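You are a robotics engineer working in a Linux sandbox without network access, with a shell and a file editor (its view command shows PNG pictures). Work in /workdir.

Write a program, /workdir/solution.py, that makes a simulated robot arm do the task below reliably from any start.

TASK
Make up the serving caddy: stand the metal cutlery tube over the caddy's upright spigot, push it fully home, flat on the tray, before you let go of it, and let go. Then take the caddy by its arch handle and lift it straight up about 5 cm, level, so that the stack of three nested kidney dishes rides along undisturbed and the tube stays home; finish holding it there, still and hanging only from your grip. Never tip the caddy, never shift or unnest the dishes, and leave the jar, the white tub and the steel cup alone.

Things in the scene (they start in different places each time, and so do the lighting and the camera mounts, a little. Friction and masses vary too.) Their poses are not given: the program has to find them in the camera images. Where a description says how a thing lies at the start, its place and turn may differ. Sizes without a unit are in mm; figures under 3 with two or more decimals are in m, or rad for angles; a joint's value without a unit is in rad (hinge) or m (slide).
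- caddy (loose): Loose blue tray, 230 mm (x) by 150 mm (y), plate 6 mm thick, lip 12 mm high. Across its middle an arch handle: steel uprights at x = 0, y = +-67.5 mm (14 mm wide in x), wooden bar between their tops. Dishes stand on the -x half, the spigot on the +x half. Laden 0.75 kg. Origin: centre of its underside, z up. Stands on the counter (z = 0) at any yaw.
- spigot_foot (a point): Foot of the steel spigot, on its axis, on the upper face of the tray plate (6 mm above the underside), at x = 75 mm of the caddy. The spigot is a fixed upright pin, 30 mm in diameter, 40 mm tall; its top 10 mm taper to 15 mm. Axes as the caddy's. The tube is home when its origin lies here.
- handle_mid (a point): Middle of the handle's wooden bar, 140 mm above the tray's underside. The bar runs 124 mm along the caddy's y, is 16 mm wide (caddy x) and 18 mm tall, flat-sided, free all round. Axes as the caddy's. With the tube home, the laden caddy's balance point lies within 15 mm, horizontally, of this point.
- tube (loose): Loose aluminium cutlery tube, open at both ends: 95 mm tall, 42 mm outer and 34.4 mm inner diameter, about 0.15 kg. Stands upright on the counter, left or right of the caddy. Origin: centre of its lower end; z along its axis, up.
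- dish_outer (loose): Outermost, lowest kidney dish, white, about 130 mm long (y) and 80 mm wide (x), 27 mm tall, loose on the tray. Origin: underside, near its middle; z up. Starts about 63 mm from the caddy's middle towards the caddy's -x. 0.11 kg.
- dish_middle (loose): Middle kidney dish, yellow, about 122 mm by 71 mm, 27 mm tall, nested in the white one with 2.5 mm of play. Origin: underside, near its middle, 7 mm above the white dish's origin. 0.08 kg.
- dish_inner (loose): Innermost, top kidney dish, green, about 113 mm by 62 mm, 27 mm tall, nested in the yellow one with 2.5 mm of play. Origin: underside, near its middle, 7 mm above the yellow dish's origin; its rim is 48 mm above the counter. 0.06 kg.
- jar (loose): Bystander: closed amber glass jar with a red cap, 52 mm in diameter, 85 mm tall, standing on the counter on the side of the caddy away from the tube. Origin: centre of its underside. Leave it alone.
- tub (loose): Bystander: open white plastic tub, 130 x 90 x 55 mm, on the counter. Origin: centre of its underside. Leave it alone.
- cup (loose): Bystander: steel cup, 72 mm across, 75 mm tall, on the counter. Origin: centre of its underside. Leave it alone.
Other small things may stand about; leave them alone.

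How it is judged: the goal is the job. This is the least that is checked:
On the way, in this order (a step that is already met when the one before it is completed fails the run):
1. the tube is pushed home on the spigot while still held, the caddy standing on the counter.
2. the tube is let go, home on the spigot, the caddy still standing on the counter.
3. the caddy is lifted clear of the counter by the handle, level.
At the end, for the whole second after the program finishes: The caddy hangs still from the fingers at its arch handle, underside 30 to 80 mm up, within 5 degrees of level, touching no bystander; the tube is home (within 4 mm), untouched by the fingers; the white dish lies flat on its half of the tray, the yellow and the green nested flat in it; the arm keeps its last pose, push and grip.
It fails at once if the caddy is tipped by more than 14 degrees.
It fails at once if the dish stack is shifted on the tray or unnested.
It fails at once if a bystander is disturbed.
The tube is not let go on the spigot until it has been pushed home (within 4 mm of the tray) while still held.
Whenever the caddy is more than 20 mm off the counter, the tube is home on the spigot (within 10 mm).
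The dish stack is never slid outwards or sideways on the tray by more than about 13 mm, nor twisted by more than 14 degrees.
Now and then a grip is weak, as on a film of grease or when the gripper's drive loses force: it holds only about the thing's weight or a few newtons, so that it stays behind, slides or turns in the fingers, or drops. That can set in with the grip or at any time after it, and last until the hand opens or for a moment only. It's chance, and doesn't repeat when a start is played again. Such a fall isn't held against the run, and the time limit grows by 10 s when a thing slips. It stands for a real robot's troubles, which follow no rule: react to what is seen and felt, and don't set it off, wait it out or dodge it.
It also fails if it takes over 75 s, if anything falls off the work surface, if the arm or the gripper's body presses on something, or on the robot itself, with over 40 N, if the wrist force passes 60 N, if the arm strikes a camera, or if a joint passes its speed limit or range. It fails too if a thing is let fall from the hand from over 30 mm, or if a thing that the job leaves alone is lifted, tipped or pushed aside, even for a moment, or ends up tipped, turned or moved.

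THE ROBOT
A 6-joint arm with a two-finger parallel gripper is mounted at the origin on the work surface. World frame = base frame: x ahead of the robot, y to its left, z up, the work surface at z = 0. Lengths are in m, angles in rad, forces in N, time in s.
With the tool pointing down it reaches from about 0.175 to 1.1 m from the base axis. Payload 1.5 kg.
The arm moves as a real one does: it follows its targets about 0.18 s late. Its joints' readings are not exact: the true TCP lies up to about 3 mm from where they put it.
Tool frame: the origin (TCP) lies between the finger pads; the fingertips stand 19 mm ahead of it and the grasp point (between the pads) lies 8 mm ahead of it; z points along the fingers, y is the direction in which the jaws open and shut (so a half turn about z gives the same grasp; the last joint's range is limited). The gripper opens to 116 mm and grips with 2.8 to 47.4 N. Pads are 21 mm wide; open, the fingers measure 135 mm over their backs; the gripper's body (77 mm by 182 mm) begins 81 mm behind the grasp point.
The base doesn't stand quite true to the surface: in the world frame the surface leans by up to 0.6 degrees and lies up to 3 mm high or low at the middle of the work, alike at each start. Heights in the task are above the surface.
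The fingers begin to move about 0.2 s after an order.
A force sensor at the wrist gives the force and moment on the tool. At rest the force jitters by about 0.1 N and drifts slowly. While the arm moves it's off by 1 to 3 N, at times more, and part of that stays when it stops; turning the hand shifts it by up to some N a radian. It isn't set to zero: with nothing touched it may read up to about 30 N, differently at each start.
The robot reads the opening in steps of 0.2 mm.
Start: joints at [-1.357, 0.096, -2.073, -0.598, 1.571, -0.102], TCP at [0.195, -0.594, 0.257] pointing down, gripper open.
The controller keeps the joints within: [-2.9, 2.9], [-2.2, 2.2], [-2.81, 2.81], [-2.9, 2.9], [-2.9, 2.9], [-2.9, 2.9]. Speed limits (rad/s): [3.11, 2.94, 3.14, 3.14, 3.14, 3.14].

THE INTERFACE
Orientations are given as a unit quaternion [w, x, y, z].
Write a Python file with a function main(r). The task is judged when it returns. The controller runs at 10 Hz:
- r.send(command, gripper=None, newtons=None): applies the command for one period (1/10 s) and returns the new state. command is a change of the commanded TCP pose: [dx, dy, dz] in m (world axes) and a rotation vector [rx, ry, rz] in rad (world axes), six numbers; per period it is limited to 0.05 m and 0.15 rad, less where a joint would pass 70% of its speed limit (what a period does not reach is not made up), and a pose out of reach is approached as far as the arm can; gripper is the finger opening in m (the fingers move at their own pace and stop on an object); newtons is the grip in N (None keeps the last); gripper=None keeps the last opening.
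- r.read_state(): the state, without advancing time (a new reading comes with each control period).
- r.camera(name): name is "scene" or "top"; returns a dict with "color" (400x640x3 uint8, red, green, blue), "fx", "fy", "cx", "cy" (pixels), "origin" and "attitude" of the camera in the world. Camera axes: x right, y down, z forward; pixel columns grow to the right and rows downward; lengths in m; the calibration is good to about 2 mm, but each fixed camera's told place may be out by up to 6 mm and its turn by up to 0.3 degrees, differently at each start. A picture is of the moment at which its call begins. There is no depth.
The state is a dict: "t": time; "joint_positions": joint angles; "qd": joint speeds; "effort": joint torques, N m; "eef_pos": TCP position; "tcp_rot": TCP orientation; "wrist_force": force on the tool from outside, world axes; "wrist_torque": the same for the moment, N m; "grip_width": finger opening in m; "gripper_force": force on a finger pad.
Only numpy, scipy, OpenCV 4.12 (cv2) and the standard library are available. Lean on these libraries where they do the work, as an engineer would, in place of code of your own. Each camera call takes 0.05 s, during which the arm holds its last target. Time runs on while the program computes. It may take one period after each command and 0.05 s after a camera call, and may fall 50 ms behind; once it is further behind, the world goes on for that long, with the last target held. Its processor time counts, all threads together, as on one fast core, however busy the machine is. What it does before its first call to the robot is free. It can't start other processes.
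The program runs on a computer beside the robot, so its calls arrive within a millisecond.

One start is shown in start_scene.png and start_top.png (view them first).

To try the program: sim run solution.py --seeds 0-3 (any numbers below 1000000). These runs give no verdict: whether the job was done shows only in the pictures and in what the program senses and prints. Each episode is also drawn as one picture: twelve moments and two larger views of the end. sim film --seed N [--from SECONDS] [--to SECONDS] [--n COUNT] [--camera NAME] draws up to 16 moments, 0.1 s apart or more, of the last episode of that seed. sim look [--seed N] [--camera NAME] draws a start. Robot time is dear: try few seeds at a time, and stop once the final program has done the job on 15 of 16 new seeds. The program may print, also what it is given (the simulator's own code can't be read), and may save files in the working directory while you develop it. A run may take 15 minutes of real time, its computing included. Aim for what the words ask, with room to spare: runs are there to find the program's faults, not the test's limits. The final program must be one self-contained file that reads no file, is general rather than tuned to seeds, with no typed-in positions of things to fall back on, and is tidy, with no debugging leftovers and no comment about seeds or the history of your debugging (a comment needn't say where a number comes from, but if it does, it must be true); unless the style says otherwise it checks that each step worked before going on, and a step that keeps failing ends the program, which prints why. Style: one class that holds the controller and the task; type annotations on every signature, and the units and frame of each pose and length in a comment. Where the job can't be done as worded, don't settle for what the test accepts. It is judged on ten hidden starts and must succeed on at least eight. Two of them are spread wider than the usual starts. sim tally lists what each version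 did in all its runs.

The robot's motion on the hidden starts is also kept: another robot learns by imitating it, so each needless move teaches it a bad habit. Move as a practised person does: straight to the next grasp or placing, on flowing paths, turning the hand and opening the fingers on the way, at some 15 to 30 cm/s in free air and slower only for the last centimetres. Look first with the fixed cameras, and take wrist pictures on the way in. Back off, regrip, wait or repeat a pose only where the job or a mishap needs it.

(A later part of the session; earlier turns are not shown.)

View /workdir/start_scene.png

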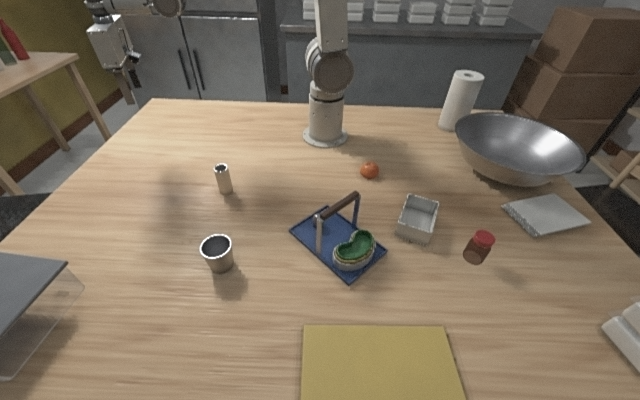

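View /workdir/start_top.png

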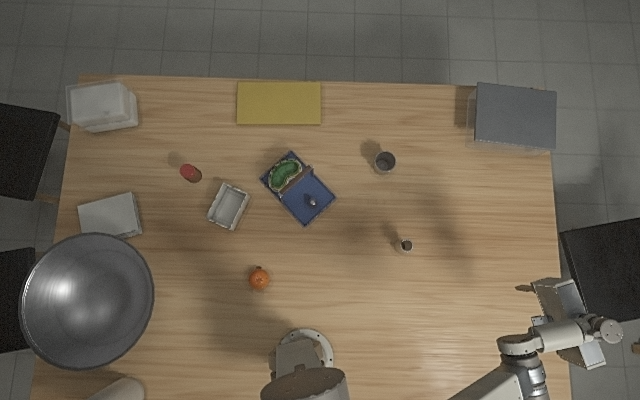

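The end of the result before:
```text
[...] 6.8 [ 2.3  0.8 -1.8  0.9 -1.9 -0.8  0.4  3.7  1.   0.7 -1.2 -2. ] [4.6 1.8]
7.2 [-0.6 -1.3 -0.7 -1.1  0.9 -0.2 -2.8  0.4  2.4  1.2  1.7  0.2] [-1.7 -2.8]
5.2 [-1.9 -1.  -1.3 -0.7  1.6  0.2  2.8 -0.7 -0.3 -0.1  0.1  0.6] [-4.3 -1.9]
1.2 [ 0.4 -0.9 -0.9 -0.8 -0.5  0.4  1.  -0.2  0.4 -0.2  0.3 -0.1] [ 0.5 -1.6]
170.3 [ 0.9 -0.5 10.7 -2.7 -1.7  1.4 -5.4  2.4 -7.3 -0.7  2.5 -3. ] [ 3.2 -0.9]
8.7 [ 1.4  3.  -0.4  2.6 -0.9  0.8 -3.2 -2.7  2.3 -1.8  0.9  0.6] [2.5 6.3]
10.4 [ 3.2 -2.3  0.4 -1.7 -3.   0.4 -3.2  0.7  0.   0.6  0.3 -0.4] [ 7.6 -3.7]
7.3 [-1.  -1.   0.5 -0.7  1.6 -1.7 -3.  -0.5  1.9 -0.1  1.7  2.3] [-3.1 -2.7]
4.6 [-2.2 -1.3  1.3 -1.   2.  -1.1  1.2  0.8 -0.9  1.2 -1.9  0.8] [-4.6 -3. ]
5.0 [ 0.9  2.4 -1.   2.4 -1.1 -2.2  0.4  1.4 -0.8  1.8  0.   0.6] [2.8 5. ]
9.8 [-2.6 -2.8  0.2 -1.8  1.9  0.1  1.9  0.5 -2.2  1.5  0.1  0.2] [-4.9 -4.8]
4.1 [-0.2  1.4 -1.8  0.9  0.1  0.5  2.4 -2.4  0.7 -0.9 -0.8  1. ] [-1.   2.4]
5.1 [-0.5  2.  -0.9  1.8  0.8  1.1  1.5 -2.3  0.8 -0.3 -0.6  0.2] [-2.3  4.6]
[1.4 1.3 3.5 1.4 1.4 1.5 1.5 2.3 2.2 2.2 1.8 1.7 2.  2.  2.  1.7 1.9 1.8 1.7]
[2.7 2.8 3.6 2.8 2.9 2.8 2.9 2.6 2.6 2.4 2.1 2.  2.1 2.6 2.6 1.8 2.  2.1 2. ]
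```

```bash
cd /workdir; cat > part_vision.py <<'E'
"""Make up the serving caddy: put the tube home on the spigot, then lift the caddy by its handle.

Units are m, rad, N and s. Points are in the world (robot base) frame unless a comment says
otherwise; a "height" is measured from the counter. A caddy pose is (x, y, yaw), world frame.
"""
from typing import Any, Callable, Optional, Sequence

import cv2
import numpy as np
from scipy import ndimage
from scipy.optimize import least_squares
from scipy.spatial.transform import Rotation

Array = np.ndarray
View = dict[str, Any]  # a picture with its camera model, see make_view

# Things: sizes in m, in each thing's own frame.
TRAY_HALF = np.array([0.115, 0.075])
TRAY_LIP = 0.012
SPIGOT_FOOT = np.array([0.075, 0.0, 0.006])
SPIGOT_HEIGHT = 0.040
HANDLE_MID = np.array([0.0, 0.0, 0.140])
HANDLE_TOP = 0.149
BAR_WIDTH = 0.016
DISH_X = -0.063
TUBE_HEIGHT = 0.095
TUBE_RADIUS = 0.021
TUBE_BORE = 0.0172  # inner radius

# Robot and cell: lengths in m.
FLANGE_RADIUS = 0.092  # the base's round foot, centred on the world origin
FLANGE_HEIGHT = 0.012
GRASP_AHEAD = 0.008  # grasp point ahead of the TCP, tool z
TIP_AHEAD = 0.019  # fingertips ahead of the TCP, tool z
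SEARCH_X = (0.18, 0.82)  # part of the counter that is searched, world frame
SEARCH_Y = (-0.56, 0.56)
PERIOD = 0.1  # s
UP = np.array([0.0, 0.0, 1.0])


def heading(angle: Any) -> Array:
    """Horizontal unit vector(s) at the given angle(s) (rad) from world x."""
    return np.stack([np.cos(angle), np.sin(angle), np.zeros_like(angle)], axis=-1)


def from_caddy(caddy: Array, points: Array) -> Array:
    """Caddy-frame points (m) in the world frame."""
    return Rotation.from_rotvec(caddy[2] * UP).apply(points) + [caddy[0], caddy[1], 0.0]


def to_caddy(caddy: Array, points: Array) -> Array:
    """World points (m) in the caddy's frame."""
    return (points - [caddy[0], caddy[1], 0.0]) @ Rotation.from_rotvec(caddy[2] * UP).as_matrix()


def make_view(shot: dict[str, Any]) -> View:
    """Camera model (world frame, pixels) and colour channels that are little changed by shade."""
    red, green, blue = cv2.split(shot["color"].astype(np.float32) + 4)
    total = red + green + blue
    return {
        "origin": np.array(shot["origin"]),
        "axes": Rotation.from_quat(shot["attitude"], scalar_first=True).as_matrix(),
        "focal": np.array([shot["fx"], shot["fy"]]),
        "centre": np.array([shot["cx"], shot["cy"]]),
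        "light": np.log(total),
        "warm": (red - blue) / (red + blue),  # wood > 0, metal about 0, tray < 0
        "green": (2 * green - red - blue) / total,
    }


def corrected(view: View, error: Array) -> View:
    """The view with its camera shifted by error[:3] (m) and turned by error[3:] (rad), world axes."""
    return {**view, "origin": view["origin"] + error[:3],
            "axes": Rotation.from_rotvec(error[3:]).as_matrix() @ view["axes"]}


def project(view: View, points: Array) -> Array:
    """Pixels of world points (m)."""
    local = (points - view["origin"]) @ view["axes"]
    return local[..., :2] / local[..., 2:] * view["focal"] + view["centre"]


def sample(view: View, channel: str, points: Array) -> Array:
    """A channel's values at a 2-D array of world points (m)."""
    pixels = project(view, points).astype(np.float32)
    return cv2.remap(view[channel], pixels, None, cv2.INTER_CUBIC, borderMode=cv2.BORDER_REPLICATE)


def plane_grid(z: float, step: float, x: Sequence[float] = SEARCH_X,
               y: Sequence[float] = SEARCH_Y) -> Array:
    """World points (m) on a level plane, indexed [x, y]."""
    xs, ys = np.meshgrid(np.arange(*x, step), np.arange(*y, step), indexing="ij")
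    return np.dstack([xs, ys, np.full_like(xs, z)])


def kernel_axes(half: int, step: float) -> tuple[Array, Array]:
    """World x and y offsets (m) of the cells of a square filter kernel."""
    offsets = np.arange(-half, half + 1) * step
    return np.meshgrid(offsets, offsets, indexing="ij")


def peak(scores: Array) -> tuple[int, ...]:
    """Index of the largest score."""
    return np.unravel_index(scores.argmax(), scores.shape)


def window(index: Sequence[int], half: int) -> tuple[slice, ...]:
    """Slices of the cells around an index."""
    return tuple(slice(max(i - half, 0), i + half + 1) for i in index)


def fit_outline(view: View, channel: str, points: Array, normals: Array, modes: Array,
                reach: float) -> tuple[Array, float]:
    """Fit an outline (world, m) to where a channel rises outwards, at most reach (m) away.

    Each column of modes tells how far the points move along their normals per unit of a pose
    parameter; a common swelling is allowed besides. Returns the parameters' changes and the
    share of points that then lie on an edge.
    """
    step = 0.0005
    offsets = np.arange(-reach, reach + step / 2, step)
    profiles = sample(view, channel, points[:, None] + offsets[:, None] * normals[:, None])
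    slopes = ndimage.gaussian_filter1d(profiles, 3, axis=1, order=1, mode="nearest")
    found = offsets[slopes.argmax(axis=1)]
    design = np.c_[modes, np.ones(len(points))]
    fit = least_squares(lambda p: design @ p - found, np.zeros(design.shape[1]),
                        jac=lambda p: design, loss="cauchy", f_scale=reach / 5)
    return fit.x[:-1], float(np.mean(np.abs(fit.fun) < 0.002))


def on_silhouette(view: View, points: Array, normals: Array, thickness: float) -> Array:
    """Raise the far side of a slab's outline (world, m) to its upper edge, which is the one seen."""
    far = np.sum((view["origin"] - points) * normals, axis=1) < 0
    return points + np.outer(far, thickness * UP)


def find_flange(view: View) -> Array:
    """Where the centre of the robot's foot appears to lie (world, m)."""
    normals = heading(np.radians(np.arange(-96, 73, 3)))
    centre = np.zeros(3)
    for reach in (0.022, 0.007):
        rim = on_silhouette(view, centre + FLANGE_RADIUS * normals, normals, FLANGE_HEIGHT)
        centre[:2] += fit_outline(view, "warm", rim, normals, normals[:, :2], reach)[0]
    return centre


def find_caddy(top: View) -> Optional[Array]:
    """Rough caddy pose: the best match of a blue rectangle with a green dish on its -x half."""
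    step = 0.005
    grid = plane_grid(TRAY_LIP, step)
    dishes = grid + 0.025 * UP
    blue = np.clip((0.08 - sample(top, "warm", grid)) / 0.2, 0, 1)
    green = np.clip((sample(top, "green", dishes) - 0.1) / 0.15, 0, 1)
    green *= sample(top, "warm", dishes) < 0.15
    near = window(peak(cv2.blur(blue * (blue > 0.7) + green, (25, 25))), 46)
    xs, ys = kernel_axes(31, step)
    best, pose = 0.35, None
    for yaw in np.radians(np.arange(0, 360, 6)):
        x, y = xs * np.cos(yaw) + ys * np.sin(yaw), ys * np.cos(yaw) - xs * np.sin(yaw)
        outside = np.maximum(np.abs(x) - TRAY_HALF[0], np.abs(y) - TRAY_HALF[1])
        dish = np.hypot((x - DISH_X) / 0.03, y / 0.055) < 1
        tray = ((outside < 0) & ~dish).astype(np.float32) - ((outside > 0) & (outside < 0.015))
        score = cv2.filter2D(blue[near], -1, tray) + cv2.filter2D(green[near], -1, np.float32(dish))
        score /= np.sum(outside < 0)
        if score.max() > best:
            best, pose = score.max(), np.r_[grid[near][peak(score)][:2], yaw]
    return pose


def tray_outline() -> tuple[Array, Array]:
    """Points (m) round the tray's underside and their outward normals, caddy frame."""
    points, normals = [], []
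    for side, normal in enumerate(heading(np.arange(4) * np.pi / 2)):
        span = TRAY_HALF[1 - side % 2] - 0.01
        for along in np.arange(-span, span + 0.001, 0.005):
            points.append(TRAY_HALF[side % 2] * normal + along * np.cross(UP, normal))
            normals.append(normal)
    return np.array(points), np.array(normals)


def fit_caddy(view: View, caddy: Array, z: float = 0.0) -> tuple[Array, float]:
    """Refine the pose of a caddy whose underside is at z (m); also the share of outline matched."""
    outline, outward = tray_outline()
    for reach in (0.022, 0.008, 0.005):
        turn = Rotation.from_rotvec(caddy[2] * UP)
        normals = turn.apply(outward)
        points = on_silhouette(view, from_caddy(caddy, outline) + z * UP, normals, TRAY_LIP)
        modes = np.c_[normals[:, :2], np.cross(outline, outward)[:, 2]]
        change, share = fit_outline(view, "warm", points, normals, modes, reach)
        caddy = caddy + change
    return caddy, share


def ring_kernel(inner: float, outer: float, step: float, sector: Optional[float] = None) -> Array:
    """Kernel that averages between two radii (m), all round or about one bearing (rad)."""
    x, y = kernel_axes(int(0.033 / step), step)
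    radius = np.hypot(x, y)
    weight = np.clip((radius - inner) / step + 0.5, 0, 1) * np.clip((outer - radius) / step + 0.5, 0, 1)
    if sector is not None:
        weight *= np.clip(np.cos(np.arctan2(y, x) - sector) - 0.5, 0, 1)
    return np.float32(weight / weight.sum())


def mouth_score(view: View, grid: Array, step: float) -> Array:
    """How much each grid point looks like the tube's mouth: a bright rim all round a dark bore."""
    light = sample(view, "light", grid)
    sectors = [cv2.filter2D(light, -1, ring_kernel(TUBE_BORE, TUBE_RADIUS, step, bearing)
                            - ring_kernel(0.009, 0.014, step, bearing))
               for bearing in np.arange(6) * np.pi / 3]
    return np.clip(np.min(sectors, axis=0), 0, None)


def fit_mouth(view: View, centre: Array) -> Array:
    """Refine the centre (world, m) of the tube's mouth, keeping its z."""
    normals = heading(np.radians(np.arange(0, 360, 10)))
    for reach in (0.005, 0.004):
        edge = centre + (TUBE_BORE - 0.001) * normals
        centre = centre + np.r_[fit_outline(view, "light", edge, normals, normals[:, :2], reach)[0], 0]
    return centre


def find_standing_tube(top: View, scene: View, caddy: Array) -> Optional[list[Array]]:
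    """Where the mouth of a tube upright on the counter appears (world, m) in each of the views."""
    step = 0.003
    grid = plane_grid(TUBE_HEIGHT, step)
    scores = [mouth_score(view, grid, step) for view in (top, scene)]
    greyness = cv2.filter2D(sample(scene, "warm", grid), -1,
                            ring_kernel(0.027, 0.031, step) - ring_kernel(0, TUBE_RADIUS, step))
    both = np.sqrt(cv2.dilate(np.minimum(scores[0], 0.4), np.ones((13, 13))) * np.minimum(scores[1], 0.4))
    both *= np.clip(greyness / 0.05, 0, 1)
    both[np.all(np.abs(to_caddy(caddy, grid)[..., :2]) < TRAY_HALF + 0.01, axis=-1)] = 0
    if both.max() < 0.13:
        return None
    near = window(peak(both), 7)
    return [fit_mouth(view, grid[near][peak(score[near])]) for view, score in zip((top, scene), scores)]


def counter_z(point: Array) -> float:
    """World z (m) of the counter below a world point."""
    return 0.0 + 0.0048 * (point[0] - 0.5)


def calibrate(views: Sequence[View], caddies: Sequence[Array], mouths: Sequence[Array]
              ) -> tuple[Array, Array, Array]:
    """Bundle-adjust both cameras on the robot's foot, the tray's corners and the tube's mouth.

    Takes what each view shows by itself. Returns the caddy pose, the tube's (x, y) in m and each
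    camera's error (see corrected).
    """
    corners = np.array([[*(TRAY_HALF * [i, j]), TRAY_LIP / 2] for i in (-1, 1) for j in (-1, 1)])
    seen = [project(view, np.vstack([from_caddy(caddy, corners), mouth, find_flange(view)]))
            for view, caddy, mouth in zip(views, caddies, mouths)]
    noise = np.array([0.4, 0.4, 0.4, 0.4, 0.3, 0.5])[:, None]  # pixels
    prior = np.repeat([0.003, 0.0025], 3)  # spread of a camera's place (m) and turn (rad)

    def residuals(p: Array) -> Array:
        things = np.vstack([from_caddy(p[:3], corners), [*p[3:5], TUBE_HEIGHT]])
        things[:, 2] += [counter_z(point) for point in things]
        marks = np.vstack([things, np.zeros(3)])
        errors = p[5:].reshape(2, 6)
        misses = [(project(corrected(view, error), marks) - pixels) / noise
                  for view, error, pixels in zip(views, errors, seen)]
        return np.r_[np.ravel(misses), np.ravel(errors / prior)]

    start = np.r_[caddies[0], mouths[0][:2], np.zeros(12)]
    p = least_squares(residuals, start, x_scale=0.003, loss="soft_l1", f_scale=2.5, ftol=1e-4).x
    return p[:3], p[3:5], p[5:].reshape(2, 6)

E
cat > exp1.py <<'E'
import pickle
def main(r):
    log=[];pics=[]
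    S=[r.camera(n) for n in ('top','scene')];V=[make_view(s) for s in S]
    c0=find_caddy(V[0]);C=[fit_caddy(v,c0)[0] for v in V];M=find_standing_tube(*V,C[0])
    cad,tube,err=calibrate(V,C,M)
    st=r.read_state();print(st['t'],cad,tube)
    cur={'p':st['eef_pos'].copy(),'R':Rotation.from_quat(st['tcp_rot'],scalar_first=True)}
    def step(p,R,g=None,n=None,tag=''):
        s=r.send(np.r_[p-cur['p'],(R*cur['R'].inv()).as_rotvec()],gripper=g,newtons=n);cur['p']=p.copy();cur['R']=R
        log.append(dict(s,cmd=p.copy(),tag=tag));return s
    def move(p,R,T,g=None,tag=''):
        p0,R0=cur['p'],cur['R'];w=(R*R0.inv()).as_rotvec();N=int(T*10)
        for i in range(1,N+1):
            u=.5-.5*np.cos(np.pi*i/N);s=step(p0+(p-p0)*u,Rotation.from_rotvec(w*u)*R0,g,tag=tag)
        return s
    def hold(n,tag='',g=None,N=None):
        for i in range(n): s=step(cur['p'],cur['R'],g,N,tag)
    def pic(): pics.append((len(log),[r.camera(n) for n in ('top','scene')]))
    down=lambda y:Rotation.from_euler('xz',[np.pi,y])
    y=(cad[2]+np.pi/2)%np.pi-np.pi/2
    t=np.r_[tube,.073]
    move(t*[1,1,0]+[0,0,.22],down(y),3.5,.075,'go');move(t,down(y),1.5,tag='down');hold(4,'settle');pic()
    hold(10,'close',0.,20);pic()
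    move(t+[0,0,.18],down(y),1.5,tag='lift');hold(4);pic()
    f=from_caddy(cad,SPIGOT_FOOT)
    move(f+[0,0,.247],down(y),2,tag='carry');move(f+[0,0,.073+.048],down(y),1.5,tag='lower');hold(5);pic()
    f0=log[-1]['wrist_force']
    for i in range(70):
        s=step(cur['p']-[0,0,.002 if i<20 else .0007],down(y),tag='ins')
        if (s['wrist_force']-f0)[2]>8:break
    hold(4,'stay');pic();hold(7,'open',.07)
    move(f+[0,0,.2],down(y),1.3,tag='up');pic()
    y2=y+(np.pi/2 if y<0 else -np.pi/2);h=from_caddy(cad,HANDLE_MID)+[0,0,.005]
    move(h+[0,0,.055],down(y2),2,.05,'turn');move(h,down(y2),1,tag='hd');hold(3);hold(10,'hclose',0,47);pic()
    move(h+[0,0,.055],down(y2),1.5,tag='hl');hold(10);pic()
    pickle.dump(dict(log=log,pics=pics,cad=cad,tube=tube,err=err,S=S),open('data/e%08d.pkl'%int(S[0]['origin'][0]*1e7),'wb'))
E
cat part_vision.py exp1.py > run1.py; sim run run1.py --seeds 3; ls pics data/e*
cat > pl.py <<'E'
import pickle,sys,numpy as np
d=pickle.load(open(sys.argv[1],'rb'));L=d['log'];f0=L[0]['wrist_force'];t0=L[0]['wrist_torque']
np.set_printoptions(precision=1,suppress=True,linewidth=200,floatmode='fixed',sign=' ')
for s in L:
  if len(sys.argv)<3 or float(sys.argv[2])<=s['t']<=float(sys.argv[3]): print('%.2f'%s['t'],s['tag'],s['eef_pos']*1e3,(s['cmd']-s['eef_pos'])*1e3,s['wrist_force']-f0,((s['wrist_torque']-t0)*1e3).astype(int),'%.1f %.1f'%(s['grip_width']*1e3,s['gripper_force']))
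E
python3 pl.py data/e*.pkl | awk 'NR>25||NR%4==0'
```

```text
seed 3: ran (27.4 s, 0.7 s of it while the program computed)
  peaks (forces smoothed over 0.04 s; joint_speed as a share of its limit): {'wrist_N': 15.6, 'joint_speed': 0.45}
  printed:
    0.8 [0.58970474 0.0595126  0.19240548] [0.37047075 0.35600314]
seed 3 drawn, picture: /workdir/pics/film_25_3.png
1 run
data/e03096186.pkl

pics:
film_25_3.png
1.20 go [ 195.3 -583.4  256.5] [ 4.9 20.2 -1.0] [-0.2 -0.8 -0.7] [-27  24  -7] 95.5 0.0
1.60 go [ 208.6 -518.8  254.9] [ 7.7 42.6 -2.8] [-0.4 -1.2  0.6] [-9  6 -8] 75.0 0.0
2.00 go [ 230.8 -406.7  252.4] [10.0 63.0 -5.4] [-0.5 -0.3  0.3] [-16  16 -20] 75.0 0.0
2.40 go [ 259.8 -256.0  246.7] [11.0 73.5 -5.9] [-0.3 -0.8  1.3] [ 4 20 -3] 75.0 0.0
2.80 go [292.8 -89.2 239.9] [ 9.3 76.1 -5.7] [-0.1 -0.8 -0.9] [ 15  21 -18] 75.0 0.0
3.20 go [ 316.4   74.3  228.0] [ 14.5  68.5   0.2] [-0.4 -0.3 -0.6] [ 22   1 -17] 75.0 0.0
3.40 go [ 329.0  147.0  226.2] [14.3 62.3 -0.5] [-0.7 -0.4 -0.7] [ 29  -5 -37] 75.0 0.0
3.50 go [ 334.7  180.4  225.0] [14.1 58.4 -0.4] [-0.8 -0.5 -0.4] [ 18   0 -43] 75.0 0.0
3.60 go [ 340.1  211.5  223.9] [13.6 53.9 -0.4] [-0.8  0.0 -0.1] [ 31 -12 -41] 75.0 0.0
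3.70 go [ 345.1  240.0  222.9] [12.9 48.9 -0.3] [ 0.1  0.2 -0.4] [ 47   8 -53] 75.0 0.0
3.80 go [ 349.7  265.6  222.0] [12.1 43.4 -0.1] [ 0.2  0.7 -0.5] [ 53  -1 -40] 75.0 0.0
3.90 go [ 353.7  288.2  221.2] [ 11.1  37.6   0.0] [-0.1 -0.0 -0.1] [ 48  -4 -41] 75.0 0.0
4.00 go [ 357.2  307.5  220.5] [ 10.1  31.4   0.2] [-0.0 -0.5  0.1] [ 46   3 -61] 75.0 0.0
4.10 go [ 360.1  323.4  219.9] [  8.9  25.0   0.4] [-0.3 -0.1 -0.2] [ 43   8 -40] 75.0 0.0
4.20 go [ 363.3  336.2  220.0] [  6.8  17.9   0.1] [ 0.5 -0.0 -0.4] [ 54   0 -35] 75.0 0.0
4.30 go [ 366.8  346.0  220.6] [ 3.7 10.0 -0.6] [ 0.0  0.1 -0.0] [ 55  13 -60] 75.0 0.0
4.40 down [ 368.9  351.6  220.8] [ 1.6  4.4 -2.4] [-0.3  0.0  0.0] [ 61   6 -50] 75.0 0.0
4.50 down [ 369.9  353.9  220.0] [ 0.6  2.1 -6.3] [-0.6 -0.2 -0.1] [ 22  -2 -52] 75.0 0.0
4.60 down [ 370.9  355.1  217.8] [ -0.4   0.9 -11.9] [-0.4 -0.4  0.1] [ 10  29 -35] 75.0 0.0
4.70 down [ 373.1  356.9  214.6] [ -2.6  -0.9 -18.9] [-0.4 -0.0  0.5] [ 15  13 -47] 75.0 0.0
4.80 down [ 374.4  358.0  207.4] [ -3.9  -2.0 -24.2] [-0.2  0.1 -0.4] [ 25   2 -51] 75.0 0.0
4.90 down [ 373.1  357.2  194.8] [ -2.6  -1.2 -25.6] [-0.8  0.0 -0.5] [ 22  23 -44] 75.0 0.0
5.00 down [ 372.4  356.8  181.2] [ -2.0  -0.8 -27.0] [-0.4 -0.4 -0.6] [ 16  16 -37] 75.0 0.0
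5.10 down [ 372.6  356.9  167.2] [ -2.1  -0.8 -28.4] [-0.4 -0.8 -0.2] [ 21   2 -51] 75.0 0.0
5.20 down [ 372.6  356.9  152.3] [ -2.1  -0.9 -28.5] [-0.6 -0.5 -0.4] [ 14  24 -52] 75.0 0.0
5.30 down [ 372.5  356.8  137.1] [ -2.0  -0.8 -27.4] [-0.1 -0.3 -0.7] [ 22   6 -41] 75.0 0.0
5.40 down [ 372.4  356.7  122.4] [ -1.9  -0.7 -25.1] [-0.2 -0.0 -0.0] [ 23   0 -37] 75.0 0.0
5.50 down [ 372.2  356.6  108.8] [ -1.7  -0.6 -21.7] [-0.5 -0.4 -0.8] [ 24   8 -48] 75.0 0.0
5.60 down [ 372.0  356.5   96.9] [ -1.6  -0.5 -17.5] [-0.3 -0.3 -0.5] [ 17   1 -47] 75.0 0.0
5.70 down [ 371.8  356.3   87.2] [ -1.3  -0.3 -12.6] [-0.5  0.3 -0.2] [ 34  -5 -40] 75.0 0.0
5.80 down [ 371.3  355.9   80.1] [-0.8  0.1 -7.1] [-0.3 -0.3 -0.8] [ 25   0 -44] 75.0 0.0
5.90 settle [ 370.9  355.6   76.2] [-0.4  0.4 -3.2] [-0.8  0.1 -0.6] [ 16   7 -40] 75.0 0.0
6.00 settle [ 370.9  355.6   74.9] [-0.4  0.4 -1.9] [-0.7 -0.2 -0.5] [ 27  12 -42] 75.0 0.0
6.10 settle [ 371.0  355.7   74.7] [-0.6  0.3 -1.7] [-0.3 -0.2 -0.3] [ 26   5 -53] 75.0 0.0
6.20 settle [ 371.0  355.7   74.6] [-0.6  0.3 -1.6] [-0.2 -0.1 -0.0] [ 15   6 -54] 75.0 0.0
6.40 close [ 370.8  355.6   74.1] [-0.3  0.4 -1.1] [-0.1 -0.1 -0.2] [ 24  14 -44] 75.0 0.0
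6.50 close [ 370.5  355.7   74.0] [-0.1  0.3 -1.0] [-0.3  0.1 -0.2] [ 26  13 -42] 75.0 0.0
6.60 close [ 370.4  355.8   73.9] [ 0.1  0.2 -0.9] [-0.4  0.0  0.1] [ 26  24 -51] 66.8 0.0
6.70 close [ 370.3  355.8   73.9] [ 0.1  0.2 -0.9] [-0.4 -0.1  0.2] [ 32   9 -51] 54.3 0.0
6.80 close [ 370.4  355.8   73.9] [ 0.1  0.2 -0.9] [-2.4  0.4  1.1] [-122  271  -35] 41.4 3.3
6.90 close [ 370.4  355.8   73.9] [ 0.0  0.2 -0.9] [-0.5 -0.4 -0.3] [-24  44 -48] 41.2 20.0
7.00 close [ 370.4  355.8   73.9] [ 0.0  0.2 -0.9] [-0.4 -0.4 -0.2] [  3  37 -53] 41.2 20.0
7.10 close [ 370.4  355.8   73.9] [ 0.0  0.2 -0.9] [-0.7 -0.1 -0.2] [  0  39 -48] 41.2 20.0
7.20 close [ 370.4  355.8   73.9] [ 0.0  0.2 -0.9] [-0.6 -0.1 -0.2] [ -1  36 -56] 41.2 20.0
7.30 close [ 370.4  355.8   73.9] [ 0.0  0.2 -0.9] [-0.5 -0.1 -0.3] [-18  30 -41] 41.2 20.0
7.50 lift [ 370.4  355.8   73.9] [ 0.0  0.2  1.1] [-0.4 -0.2 -0.2] [-21  22 -55] 41.2 20.0
7.60 lift [ 370.4  355.8   73.9] [ 0.0  0.2  6.9] [-0.3 -0.0 -1.3] [ 19 -26 -52] 41.2 20.0
7.70 lift [ 369.5  355.1   75.4] [  1.0   0.9  14.8] [-0.4 -0.4 -2.8] [ 27 -11 -39] 41.2 20.0
7.80 lift [ 369.0  354.7   82.4] [  1.5   1.3  20.4] [-0.5 -1.1 -2.5] [ 21  -5 -50] 41.2 20.0
7.90 lift [ 368.5  354.3   93.2] [  2.0   1.7  24.8] [-0.8 -0.4 -1.6] [ 37  -8 -46] 41.2 20.0
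8.00 lift [ 367.1  353.3  105.4] [  3.4   2.7  29.7] [-0.5 -0.2 -2.2] [ 42  -7 -56] 41.2 20.0
8.10 lift [ 365.7  352.3  119.4] [  4.8   3.7  34.2] [-0.3 -0.4 -2.6] [ 15   9 -54] 41.2 20.0
8.20 lift [ 365.9  352.4  136.4] [  4.6   3.6  36.0] [-0.9 -0.5 -2.5] [ 24   6 -41] 41.2 20.0
8.30 lift [ 366.3  352.7  154.7] [  4.1   3.3  36.1] [-0.8  0.0 -1.3] [ 33  -6 -45] 41.2 20.0
8.40 lift [ 366.6  352.9  173.0] [  3.9   3.1  35.0] [-0.6 -1.1 -1.7] [ 22  -2 -63] 41.2 20.0
8.50 lift [ 366.8  353.1  190.8] [  3.7   2.9  32.4] [-0.2 -0.4 -1.9] [ 17  -3 -44] 41.2 20.0
8.60 lift [ 366.9  353.2  207.2] [  3.5   2.8  28.6] [-0.1 -0.1 -1.7] [ 31  -7 -48] 41.2 20.0
8.70 lift [ 367.1  353.3  221.6] [  3.4   2.7  23.6] [-0.3 -0.1 -1.9] [ 32   5 -37] 41.2 20.0
8.80 lift [ 367.2  353.4  233.3] [  3.3   2.6  17.7] [-0.6 -0.1 -1.9] [ 33  10 -43] 41.2 20.0
8.90 lift [ 367.8  353.9  242.5] [  2.6   2.1  10.5] [-0.3 -0.6 -2.2] [ 28   9 -56] 41.2 20.0
9.00  [ 369.1  354.8  248.9] [ 1.3  1.2  4.1] [ 0.2 -0.5 -1.9] [ 20   0 -45] 41.2 20.0
9.10  [ 369.7  355.3  251.6] [ 0.7  0.7  1.4] [-0.1 -0.0 -2.0] [ 19  -6 -46] 41.2 20.0
9.20  [ 369.8  355.3  252.1] [ 0.7  0.7  0.9] [-0.4 -0.4 -2.5] [ 31  11 -67] 41.2 20.0
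9.30  [ 369.8  355.4  252.4] [ 0.6  0.6  0.6] [-0.6 -0.1 -2.0] [ 28  -2 -39] 41.2 20.0
9.50 carry [ 370.2  355.6  253.3] [ 2.1 -1.4 -0.3] [-0.4 -0.4 -2.0] [ 16 -11 -49] 41.2 20.0
9.60 carry [ 370.5  355.5  253.5] [ 7.1 -6.4 -0.5] [-0.9 -0.0 -2.0] [ 58  26 -43] 41.2 20.0
9.70 carry [ 373.5  352.7  253.8] [ 12.9 -12.1  -0.8] [-1.2  0.0 -2.1] [ 72  43 -52] 41.2 20.0
9.80 carry [ 380.4  346.2  254.5] [ 18.0 -17.1  -1.5] [-1.0  0.3 -1.9] [ 61  50 -49] 41.2 20.0
9.90 carry [ 390.7  336.4  255.9] [ 22.6 -21.7  -2.9] [-0.8 -0.1 -1.4] [ 55  42 -37] 41.2 20.0
10.00 carry [ 403.8  323.8  256.5] [ 27.0 -26.0  -3.5] [-0.7 -0.0 -2.6] [ 46  32 -47] 41.2 20.0
10.10 carry [ 419.1  308.8  256.3] [ 31.4 -29.8  -3.3] [-0.3  0.5 -2.1] [ 37  36 -57] 41.2 20.0
10.20 carry [ 436.6  291.6  256.0] [ 35.1 -33.1  -3.0] [-1.0  0.1 -1.8] [ 33  45 -41] 41.2 20.0
10.30 carry [ 455.9  272.5  255.7] [ 38.0 -35.5  -2.7] [-1.1 -0.6 -1.5] [ 39  13 -47] 41.2 20.0
10.40 carry [ 476.8  252.0  255.5] [ 40.1 -37.0  -2.5] [-0.6  0.5 -2.5] [ 41  13 -42] 41.2 20.0
10.50 carry [ 498.8  230.6  255.4] [ 41.0 -37.7  -2.4] [-1.4 -0.1 -1.3] [ 40   7 -60] 41.2 20.0
10.60 carry [ 521.5  208.8  255.5] [ 40.6 -37.5  -2.5] [-0.5 -0.5 -2.1] [ 24  -8 -52] 41.2 20.0
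10.70 carry [ 543.9  187.1  255.6] [ 39.4 -36.2  -2.6] [-0.0 -0.3 -2.2] [ 13 -17 -42] 41.2 20.0
10.80 carry [ 565.8  166.0  255.7] [ 37.1 -34.0  -2.7] [-0.8  0.1 -2.2] [  2  -1 -45] 41.2 20.0
10.90 carry [ 586.7  146.0  256.0] [ 33.7 -30.8  -3.0] [-0.6 -0.8 -2.4] [  9 -13 -52] 41.2 20.0
11.00 carry [ 606.1  127.7  256.4] [ 29.3 -26.9  -3.4] [ 0.6 -0.6 -2.4] [-12 -27 -53] 41.2 20.0
11.10 carry [ 623.4  111.6  256.8] [ 23.9 -22.4  -3.8] [ 0.0 -0.2 -2.1] [ 11 -35 -50] 41.2 20.0
11.20 carry [ 637.9   98.3  256.2] [ 18.3 -17.5  -3.2] [ 0.2  0.2 -1.9] [-18 -38 -50] 41.2 20.0
11.30 carry [ 648.7   87.8  255.0] [ 12.9 -12.2  -2.0] [-0.1 -0.8 -2.8] [ -6 -25 -40] 41.2 20.0
11.40 carry [ 656.3   80.5  254.3] [ 7.0 -6.6 -1.3] [ 0.0 -0.3 -2.6] [-21 -35 -45] 41.2 20.0
11.50 lower [ 660.6   76.3  254.0] [ 2.7 -2.5 -2.4] [-0.3 -0.3 -2.2] [ -4 -27 -60] 41.2 20.0
11.60 lower [ 662.2   74.7  253.1] [ 1.2 -0.8 -5.6] [-0.3 -0.5 -1.9] [ 12 -17 -40] 41.2 20.0
11.70 lower [ 662.1   74.2  250.5] [ 1.2 -0.4 -9.5] [-0.7 -0.4 -2.1] [ 24  42 -41] 41.2 20.0
11.80 lower [ 664.6   74.1  248.0] [ -1.2  -0.3 -15.9] [-0.7 -0.0 -2.0] [ 31   9 -40] 41.2 20.0
11.90 lower [ 666.9   74.0  242.9] [ -3.6  -0.1 -21.4] [ 0.3 -0.2 -1.1] [ 28 -34 -37] 41.2 20.0
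12.00 lower [ 665.8   73.8  232.1] [ -2.5   0.1 -22.6] [-0.0  0.2 -2.0] [ 14  -3 -42] 41.2 20.0
12.10 lower [ 664.3   73.6  219.1] [ -1.0   0.3 -22.6] [-0.7 -0.4 -1.6] [ 21   6 -52] 41.2 20.0
12.20 lower [ 663.7   73.5  206.2] [ -0.4   0.4 -22.8] [-0.8 -0.4 -1.9] [ 18   5 -59] 41.2 20.0
12.30 lower [ 663.7   73.4  193.4] [ -0.3   0.4 -22.8] [-0.9 -0.2 -1.6] [ 28   5 -41] 41.2 20.0
12.40 lower [ 663.6   73.4  180.5] [ -0.3   0.4 -22.0] [-0.2 -0.2 -1.6] [ 14   5 -46] 41.2 20.0
12.50 lower [ 663.5   73.4  167.9] [ -0.2   0.4 -20.1] [ 0.0 -0.4 -1.9] [ 27  -1 -57] 41.2 20.0
12.60 lower [ 663.4   73.4  156.5] [ -0.1   0.5 -17.4] [-0.4 -0.3 -1.9] [ 16   0 -50] 41.2 20.0
12.70 lower [ 663.3   73.4  146.6] [  0.0   0.5 -14.1] [-0.4  0.1 -2.3] [ 16   4 -47] 41.2 20.0
12.80 lower [ 663.3   73.4  138.6] [  0.0   0.5 -10.2] [-0.3 -0.3 -2.1] [ 13   4 -45] 41.2 20.0
12.90 lower [ 663.3   73.4  132.9] [ 0.1  0.5 -5.9] [-0.0  0.1 -2.5] [ 17  13 -38] 41.2 20.0
13.00  [ 663.3   73.4  129.7] [ 0.0  0.5 -2.7] [-0.3 -0.2 -2.4] [ 10  -2 -57] 41.2 20.0
13.10  [ 663.4   73.4  128.7] [-0.1  0.5 -1.7] [-0.5 -0.2 -2.1] [ 35   1 -64] 41.2 20.0
13.20  [ 663.6   73.4  128.5] [-0.3  0.4 -1.5] [-0.4 -0.2 -1.9] [ 19   4 -70] 41.2 20.0
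13.30  [ 663.7   73.4  128.5] [-0.4  0.4 -1.5] [-0.3 -0.2 -1.9] [ 15   1 -48] 41.2 20.0
13.40  [ 663.6   73.4  128.3] [-0.3  0.4 -1.3] [-0.3 -0.2 -1.9] [ 17 -14 -53] 41.2 20.0
13.60 ins [ 663.5   73.4  127.9] [-0.2  0.4 -2.9] [-0.3 -0.1 -2.2] [ 21   5 -42] 41.2 20.0
13.70 ins [ 663.6   73.4  127.0] [-0.3  0.5 -4.0] [-0.2 -0.1 -1.8] [ 36  -1 -41] 41.2 20.0
13.80 ins [ 663.5   73.4  125.2] [-0.2  0.5 -4.2] [-0.7 -0.4 -1.7] [ 16  11 -37] 41.2 20.0
13.90 ins [ 663.4   73.4  123.1] [-0.1  0.5 -4.1] [-0.5 -0.2 -2.1] [ 13   9 -38] 41.2 20.0
14.00 ins [ 663.3   73.4  121.1] [-0.0  0.5 -4.1] [-0.6 -0.1 -1.8] [ 30  -7 -45] 41.2 20.0
14.10 ins [ 663.4   73.4  119.1] [-0.1  0.5 -4.1] [-0.7 -0.0 -1.9] [ 20  -7 -56] 41.2 20.0
14.20 ins [ 663.4   73.4  117.2] [-0.1  0.5 -4.2] [-0.3 -0.0 -2.3] [ 15 -13 -54] 41.2 20.0
14.30 ins [ 663.4   73.4  115.2] [-0.1  0.5 -4.2] [-0.2 -0.2 -2.0] [ 32   1 -47] 41.2 20.0
14.40 ins [ 663.5   73.6  113.3] [-0.2  0.3 -4.3] [-0.6  0.7 -0.8] [377  93 -47] 41.2 20.0
14.50 ins [ 663.5   73.6  111.3] [-0.1  0.2 -4.3] [-0.6  0.7 -2.0] [232  54 -42] 41.2 20.0
14.60 ins [ 663.3   73.6  109.2] [-0.0  0.2 -4.2] [-0.9  0.6 -1.9] [273  66 -48] 41.2 20.0
14.70 ins [ 663.3   73.6  107.2] [-0.0  0.2 -4.2] [-0.8  0.9 -1.7] [260  69 -48] 41.2 20.0
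14.80 ins [ 663.4   73.6  105.2] [-0.1  0.2 -4.2] [-0.5  0.3 -1.8] [231  52 -46] 41.2 20.0
14.90 ins [ 663.4   73.6  103.2] [-0.1  0.2 -4.2] [-0.9  0.5 -2.0] [270  56 -46] 41.2 20.0
15.00 ins [ 663.4   73.6  101.2] [-0.1  0.2 -4.2] [-0.7  0.8 -1.9] [279  63 -38] 41.2 20.0
15.10 ins [ 663.4   73.6   99.2] [-0.1  0.2 -4.2] [-0.7  0.5 -1.5] [277  76 -35] 41.2 20.0
15.20 ins [ 663.4   73.5   97.2] [-0.1  0.4 -4.2] [-0.4  0.4 -1.6] [231  58 -49] 41.2 20.0
15.30 ins [ 663.4   73.5   95.2] [-0.1  0.4 -4.2] [-0.7  0.6 -1.7] [273  60 -44] 41.2 20.0
15.40 ins [ 663.4   73.4   93.2] [-0.1  0.4 -4.2] [-0.5  0.7 -2.0] [242  49 -56] 41.2 20.0
15.50 ins [ 663.4   73.4   91.2] [-0.1  0.4 -4.2] [-0.3  0.9 -1.8] [242  75 -59] 41.2 20.0
15.60 ins [ 663.4   73.4   89.3] [-0.1  0.4 -3.0] [-0.5  1.1 -2.1] [276  69 -42] 41.2 20.0
15.70 ins [ 663.3   73.4   87.8] [ 0.0  0.4 -2.2] [-0.0  0.6 -1.8] [251  47 -62] 41.2 20.0
15.80 ins [ 663.4   73.4   86.9] [-0.0  0.4 -2.0] [-0.3  0.5 -1.8] [229  58 -53] 41.2 20.0
15.90 ins [ 663.4   73.4   86.3] [-0.1  0.4 -2.1] [-0.8  0.7 -1.7] [274  72 -48] 41.2 20.0
16.00 ins [ 663.5   73.4   85.6] [-0.1  0.4 -2.1] [-0.2  0.4 -1.7] [231  49 -47] 41.2 20.0
16.10 ins [ 663.5   73.4   84.9] [-0.1  0.4 -2.1] [-0.3  0.6 -2.1] [224  56 -55] 41.2 20.0
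16.20 ins [ 663.4   73.4   84.2] [-0.1  0.4 -2.1] [-0.5  0.5 -1.8] [218  51 -49] 41.2 20.0
16.30 ins [ 663.4   73.4   83.4] [-0.1  0.4 -2.0] [-0.3  0.4 -1.5] [211  46 -40] 41.2 20.0
16.40 ins [ 663.9   73.5   83.2] [-0.5  0.4 -2.5] [-3.0  1.1  4.7] [392 552 -56] 41.2 20.0
16.50 ins [ 664.3   73.5   83.2] [-0.9  0.4 -3.2] [-4.3  2.3  9.3] [584 888 -52] 41.2 20.0
16.60 stay [ 664.7   73.5   83.2] [-1.4  0.3 -3.2] [-5.3  2.6 12.3] [ 570 1056  -64] 41.2 20.0
16.70 stay [ 664.9   73.5   83.2] [-1.6  0.3 -3.2] [-5.8  2.9 14.3] [ 671 1206  -69] 41.2 20.0
16.80 stay [ 665.0   73.5   83.2] [-1.6  0.4 -3.2] [-5.4  2.1 13.7] [ 482 1160  -68] 41.2 20.0
16.90 stay [ 665.0   73.5   83.2] [-1.7  0.4 -3.2] [-5.7  2.0 14.2] [ 478 1207  -65] 41.2 20.0
17.10 open [ 665.0   73.5   83.2] [-1.7  0.4 -3.2] [-5.8  1.9 14.0] [ 481 1215  -80] 41.2 20.0
17.20 open [ 665.0   73.5   83.2] [-1.7  0.4 -3.2] [-5.8  2.3 14.2] [ 480 1222  -78] 41.2 20.0
17.30 open [ 664.5   73.2   82.1] [-1.2  0.6 -2.1] [-0.6 -0.3 -0.8] [ 21  47 -35] 49.2 0.0
17.40 open [ 664.3   73.2   81.4] [-0.9  0.6 -1.4] [-0.8 -0.1 -0.7] [ 18  17 -40] 61.7 0.0
17.50 open [ 664.2   73.2   81.2] [-0.9  0.7 -1.2] [-0.5 -0.1 -0.2] [ 18   5 -40] 68.9 0.0
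17.60 open [ 664.2   73.2   81.2] [-0.9  0.7 -1.2] [-0.3 -0.0 -0.2] [ 24  14 -40] 69.9 0.0
17.70 open [ 664.2   73.2   81.2] [-0.9  0.6 -1.2] [-0.3 -0.1 -0.4] [ 26   4 -53] 69.9 0.0
17.80 up [ 663.8   73.2   80.9] [-0.5  0.7  1.0] [-0.4 -0.0 -0.1] [ 14  15 -39] 69.9 0.0
17.90 up [ 663.1   73.2   80.4] [ 0.2  0.7  6.9] [-0.5 -0.4 -0.2] [ 22   0 -38] 69.9 0.0
18.00 up [ 661.8   73.2   80.7] [  1.5   0.7  15.1] [-0.0 -0.2 -1.0] [ 27  12 -43] 69.9 0.0
18.10 up [ 661.4   73.2   87.1] [  1.9   0.7  20.1] [-1.1 -0.2 -0.8] [ 27   3 -39] 69.9 0.0
18.20 up [ 661.2   73.3   97.6] [  2.1   0.6  23.1] [ 0.0 -0.6 -0.6] [ 14  -4 -57] 69.9 0.0
18.30 up [ 660.2   73.3  109.6] [  3.1   0.6  25.8] [ 0.2  0.6 -0.4] [ 22   9 -49] 69.9 0.0
18.40 up [ 659.5   73.3  123.0] [  3.8   0.6  27.6] [-0.9 -0.3 -0.9] [ 21  20 -42] 69.9 0.0
18.50 up [ 661.0   73.3  138.8] [  2.3   0.5  26.6] [ 0.5 -0.1 -0.1] [ 15  -9 -48] 69.9 0.0
18.60 up [ 661.6   73.3  154.1] [  1.7   0.5  24.7] [ 0.1  0.3 -0.4] [ 17  13 -48] 69.9 0.0
18.70 up [ 661.7   73.3  168.2] [  1.7   0.5  22.0] [-0.9  0.5 -0.8] [ 14   5 -50] 69.9 0.0
18.80 up [ 662.3   73.3  181.2] [  1.0   0.5  17.6] [-0.4 -0.1 -0.3] [ 32  10 -31] 69.9 0.0
18.90 up [ 663.1   73.4  192.1] [  0.2   0.5  12.0] [ 0.0 -0.3 -0.1] [ 16  15 -34] 69.9 0.0
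19.00 up [ 663.5   73.4  199.9] [-0.2  0.5  6.1] [-0.3 -0.2 -0.1] [ 13  16 -51] 69.9 0.0
19.20 turn [ 663.3   73.4  205.6] [-0.4  0.4  0.4] [-0.1 -0.3 -0.6] [ 19  11 -45] 69.9 0.0
19.30 turn [ 663.0   73.4  205.9] [-1.5  0.1 -0.0] [-0.3 -0.1 -0.4] [ 19  19 -27] 69.9 0.0
19.40 turn [ 663.1   73.4  207.0] [-3.8 -0.4 -1.3] [-0.1 -0.7 -0.8] [ 13   4 -48] 61.9 0.0
19.50 turn [ 663.4   73.4  209.0] [-7.1 -0.9 -3.6] [-0.2 -0.4 -0.8] [ 50  11 -49] 52.1 0.0
19.60 turn [ 662.5   72.8  210.5] [-9.9 -1.1 -5.4] [-0.1 -0.3 -0.2] [ 16  -8 -46] 50.2 0.0
19.70 turn [ 658.9   72.1  209.9] [-10.7  -1.2  -5.1] [ 0.5  0.1 -0.2] [ 28   6 -42] 50.0 0.0
19.80 turn [ 654.2   71.3  208.9] [-11.0  -1.4  -4.5] [ 0.6 -0.6 -0.1] [ 29   4 -26] 50.0 0.0
19.90 turn [ 649.5   70.5  208.3] [-11.6  -1.6  -4.4] [-0.3  0.0 -0.0] [ 12   0 -41] 50.0 0.0
20.00 turn [ 644.7   69.5  208.0] [-12.4  -1.7  -4.6] [-0.4  0.3  0.1] [ 17   0 -25] 50.0 0.0
20.10 turn [ 639.3   68.5  207.6] [-12.8  -1.9  -4.6] [ 0.2 -0.7 -1.0] [ 27   0 -18] 50.0 0.0
20.20 turn [ 633.8   67.5  207.2] [-13.0  -1.9  -4.6] [-0.0 -0.1 -0.9] [  6   2 -15] 50.0 0.0
20.30 turn [ 628.1   66.4  206.7] [-12.9  -1.9  -4.6] [-0.4  0.7 -0.9] [  5   9 -17] 50.0 0.0
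20.40 turn [ 622.4   65.3  206.3] [-12.6  -1.9  -4.6] [-0.4 -0.2 -0.8] [ 12 -12  -1] 50.0 0.0
20.50 turn [ 616.9   64.3  205.8] [-12.0  -1.8  -4.6] [-0.3 -0.2  0.2] [ 5 15 -3] 50.0 0.0
20.60 turn [ 611.7   63.3  205.4] [-11.2  -1.7  -4.5] [-0.0 -0.2 -0.1] [17  4 -5] 50.0 0.0
20.70 turn [ 607.0   62.4  205.0] [-10.2  -1.5  -4.4] [-0.7 -0.7 -0.4] [-4 14 -3] 50.0 0.0
20.80 turn [ 602.8   61.5  204.6] [-9.0 -1.3 -4.3] [ 0.2 -0.3 -0.5] [ 10   1   2] 50.0 0.0
20.90 turn [ 599.2   60.9  204.4] [-7.7 -1.0 -4.2] [ 0.1 -0.2 -0.1] [  0  19 -13] 50.0 0.0
21.00 turn [ 596.4   60.3  204.1] [-6.2 -0.7 -4.1] [ 0.1  0.1 -0.2] [  5  29 -18] 50.0 0.0
21.10 turn [ 594.4   59.9  204.0] [-4.7 -0.4 -4.0] [-0.2 -0.2 -0.1] [ 13  14 -13] 50.0 0.0
21.20 hd [ 593.3   59.7  203.7] [-3.6 -0.2 -5.1] [ 0.7 -0.0 -0.1] [  7  10   1] 50.0 0.0
21.30 hd [ 592.0   59.6  202.3] [-2.3 -0.1 -7.6] [ 0.2 -0.2 -0.2] [12  2 -3] 50.0 0.0
21.40 hd [ 591.3   59.4  201.2] [ -1.6   0.2 -12.5] [ 0.1 -0.4  0.4] [-1 15 -4] 50.0 0.0
21.50 hd [ 591.2   59.3  197.3] [ -1.5   0.2 -16.3] [ 0.2  0.1  0.4] [-4 26  5] 50.0 0.0
21.60 hd [ 590.7   59.2  189.4] [ -1.0   0.3 -16.9] [-0.4 -0.0  0.3] [-9  0 -3] 50.0 0.0
21.70 hd [ 590.1   59.2  180.0] [ -0.4   0.3 -16.0] [ 0.3 -0.1  0.4] [  8  16 -11] 50.0 0.0
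21.80 hd [ 589.8   59.2  170.9] [ -0.1   0.3 -14.5] [ 0.2 -0.6 -0.5] [  5  10   6] 50.0 0.0
21.90 hd [ 589.6   59.2  162.6] [  0.1   0.4 -12.3] [ 0.2  0.0 -0.7] [ 1 18 -4] 50.0 0.0
22.00 hd [ 589.6   59.2  155.6] [ 0.1  0.4 -9.2] [ 0.3 -0.0 -0.9] [ 2  5  6] 50.0 0.0
22.10 hd [ 589.5   59.1  150.3] [ 0.2  0.4 -5.3] [-0.1 -0.2 -0.5] [  9  11   2] 50.0 0.0
22.20  [ 589.5   59.1  147.4] [ 0.2  0.4 -2.4] [-0.1 -0.0 -0.4] [16 11 -5] 50.0 0.0
22.30  [ 589.7   59.1  146.4] [-0.0  0.4 -1.4] [-0.0 -0.2 -0.3] [19  9 -3] 50.0 0.0
22.40  [ 589.9   59.1  146.4] [-0.2  0.4 -1.4] [-0.2 -0.1 -0.2] [17 10 -4] 50.0 0.0
22.50 hclose [ 590.0   59.1  146.3] [-0.3  0.4 -1.3] [ 0.2 -0.1 -0.2] [20 14 -6] 50.0 0.0
22.60 hclose [ 589.9   59.1  146.2] [-0.2  0.4 -1.2] [ 0.0 -0.2  0.0] [  1  22  12] 50.0 0.0
22.70 hclose [ 589.9   59.1  146.0] [-0.2  0.4 -1.0] [-0.1 -0.1 -0.1] [  8  10 -13] 41.8 0.0
22.80 hclose [ 589.8   59.1  145.9] [-0.1  0.4 -0.9] [ 0.3 -0.2 -0.1] [ 13   2   2] 29.3 0.0
22.90 hclose [ 589.7   59.0  145.8] [-0.0  0.5 -0.8] [-2.0 -0.9  1.9] [-120  429   -2] 16.4 1.0
23.00 hclose [ 589.8   59.1  145.8] [-0.1  0.5 -0.8] [-0.7 -0.1 -0.0] [64 85 -3] 15.8 47.0
23.10 hclose [ 589.8   59.1  145.8] [-0.1  0.5 -0.8] [-0.7  0.1  0.1] [ 64  71   6] 15.8 47.0
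23.20 hclose [ 589.8   59.1  145.8] [-0.1  0.5 -0.8] [-0.4  0.0 -0.2] [68 80 -4] 15.8 47.0
23.30 hclose [ 589.8   59.1  145.8] [-0.1  0.5 -0.8] [-0.3 -0.1 -0.1] [57 60 -6] 15.8 47.0
23.40 hclose [ 589.8   59.1  145.8] [-0.1  0.5 -0.8] [-0.4  0.1 -0.0] [ 59  80   7] 15.8 47.0
23.60 hl [ 589.8   59.1  145.8] [-0.1  0.5 -0.2] [-0.5 -0.0  0.0] [70 79 -2] 15.8 47.0
23.70 hl [ 589.8   59.1  145.8] [-0.1  0.5  1.5] [-0.8  0.8  0.2] [ 190  130    4] 15.8 47.0
23.80 hl [ 589.8   58.9  145.8] [-0.1  0.7  4.4] [-0.0  1.7 -0.3] [365 -17  17] 15.8 47.0
23.90 hl [ 589.0   58.7  145.8] [ 0.7  0.8  8.3] [ 1.7  0.1 -4.3] [  56 -440  -16] 15.8 47.0
24.00 hl [ 587.0   58.6  147.4] [  2.7   0.9  11.4] [-0.1 -0.4 -8.1] [-93 140   4] 15.8 47.0
24.10 hl [ 586.1   58.6  151.6] [  3.6   0.9  12.4] [ 0.3 -0.1 -7.7] [-27 -42 -16] 15.8 47.0
24.20 hl [ 585.3   58.6  156.6] [  4.4   0.9  13.0] [-0.1 -0.1 -8.2] [ 0 92 -7] 15.8 47.0
24.30 hl [ 586.5   58.6  163.3] [  3.2   0.9  12.0] [-0.2  0.0 -7.9] [ 0 -3 -9] 15.8 47.0
24.40 hl [ 588.5   58.6  170.9] [  1.2   0.9  10.1] [ 0.1 -0.2 -7.7] [  0 -69  -4] 15.8 47.0
24.50 hl [ 589.4   58.6  177.4] [ 0.3  0.9  8.9] [ 0.1 -0.1 -7.3] [-15 -43  -6] 15.8 47.0
24.60 hl [ 589.6   58.6  182.9] [ 0.2  0.9  8.0] [ 0.3 -0.3 -7.3] [ 7 -6 -1] 15.8 47.0
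24.70 hl [ 589.6   58.6  187.9] [ 0.1  0.9  6.8] [ 0.6 -0.7 -7.5] [-4  0  0] 15.8 47.0
24.80 hl [ 589.7   58.6  192.4] [-0.0  0.9  5.3] [ 0.2 -0.3 -7.8] [  0 -24   0] 15.8 47.0
24.90 hl [ 589.8   58.6  196.0] [-0.1  0.9  3.4] [ 0.2 -0.1 -7.5] [-13  -3  -2] 15.8 47.0
25.00 hl [ 589.9   58.6  198.5] [-0.2  0.9  1.5] [ 0.1  0.1 -7.5] [ 2  0  3] 15.8 47.0
25.10  [ 589.9   58.6  199.9] [-0.2  0.9  0.1] [ 0.1  0.1 -7.5] [ 9 -3  2] 15.8 47.0
25.20  [ 589.8   58.7  200.4] [-0.1  0.8 -0.4] [-0.0  0.1 -7.7] [ 22 -17  -7] 15.8 47.0
25.30  [ 589.7   58.7  200.4] [-0.0  0.8 -0.4] [-0.0  0.1 -7.8] [-2 -2 -8] 15.8 47.0
25.40  [ 589.7   58.7  200.5] [ 0.0  0.8 -0.5] [ 0.1 -0.1 -7.9] [ -6  -5 -11] 15.8 47.0
25.50  [ 589.7   58.7  200.6] [-0.0  0.8 -0.6] [-0.0 -0.2 -7.9] [-10  -7  -4] 15.8 47.0
25.60  [ 589.8   58.7  200.7] [-0.1  0.8 -0.7] [ 0.0 -0.1 -8.0] [ -1 -12   1] 15.8 47.0
25.70  [ 589.8   58.7  200.7] [-0.1  0.8 -0.7] [ 0.1 -0.2 -7.9] [  4 -13  -1] 15.8 47.0
25.80  [ 589.8   58.7  200.8] [-0.1  0.8 -0.8] [ 0.2 -0.1 -7.9] [ -3 -11  -5] 15.8 47.0
25.90  [ 589.8   58.7  200.8] [-0.1  0.8 -0.8] [ 0.1 -0.2 -7.8] [-11   0  -7] 15.8 47.0
26.00  [ 589.8   58.7  200.8] [-0.1  0.8 -0.8] [ 0.1 -0.0 -7.8] [-9 -5  6] 15.8 47.0
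```

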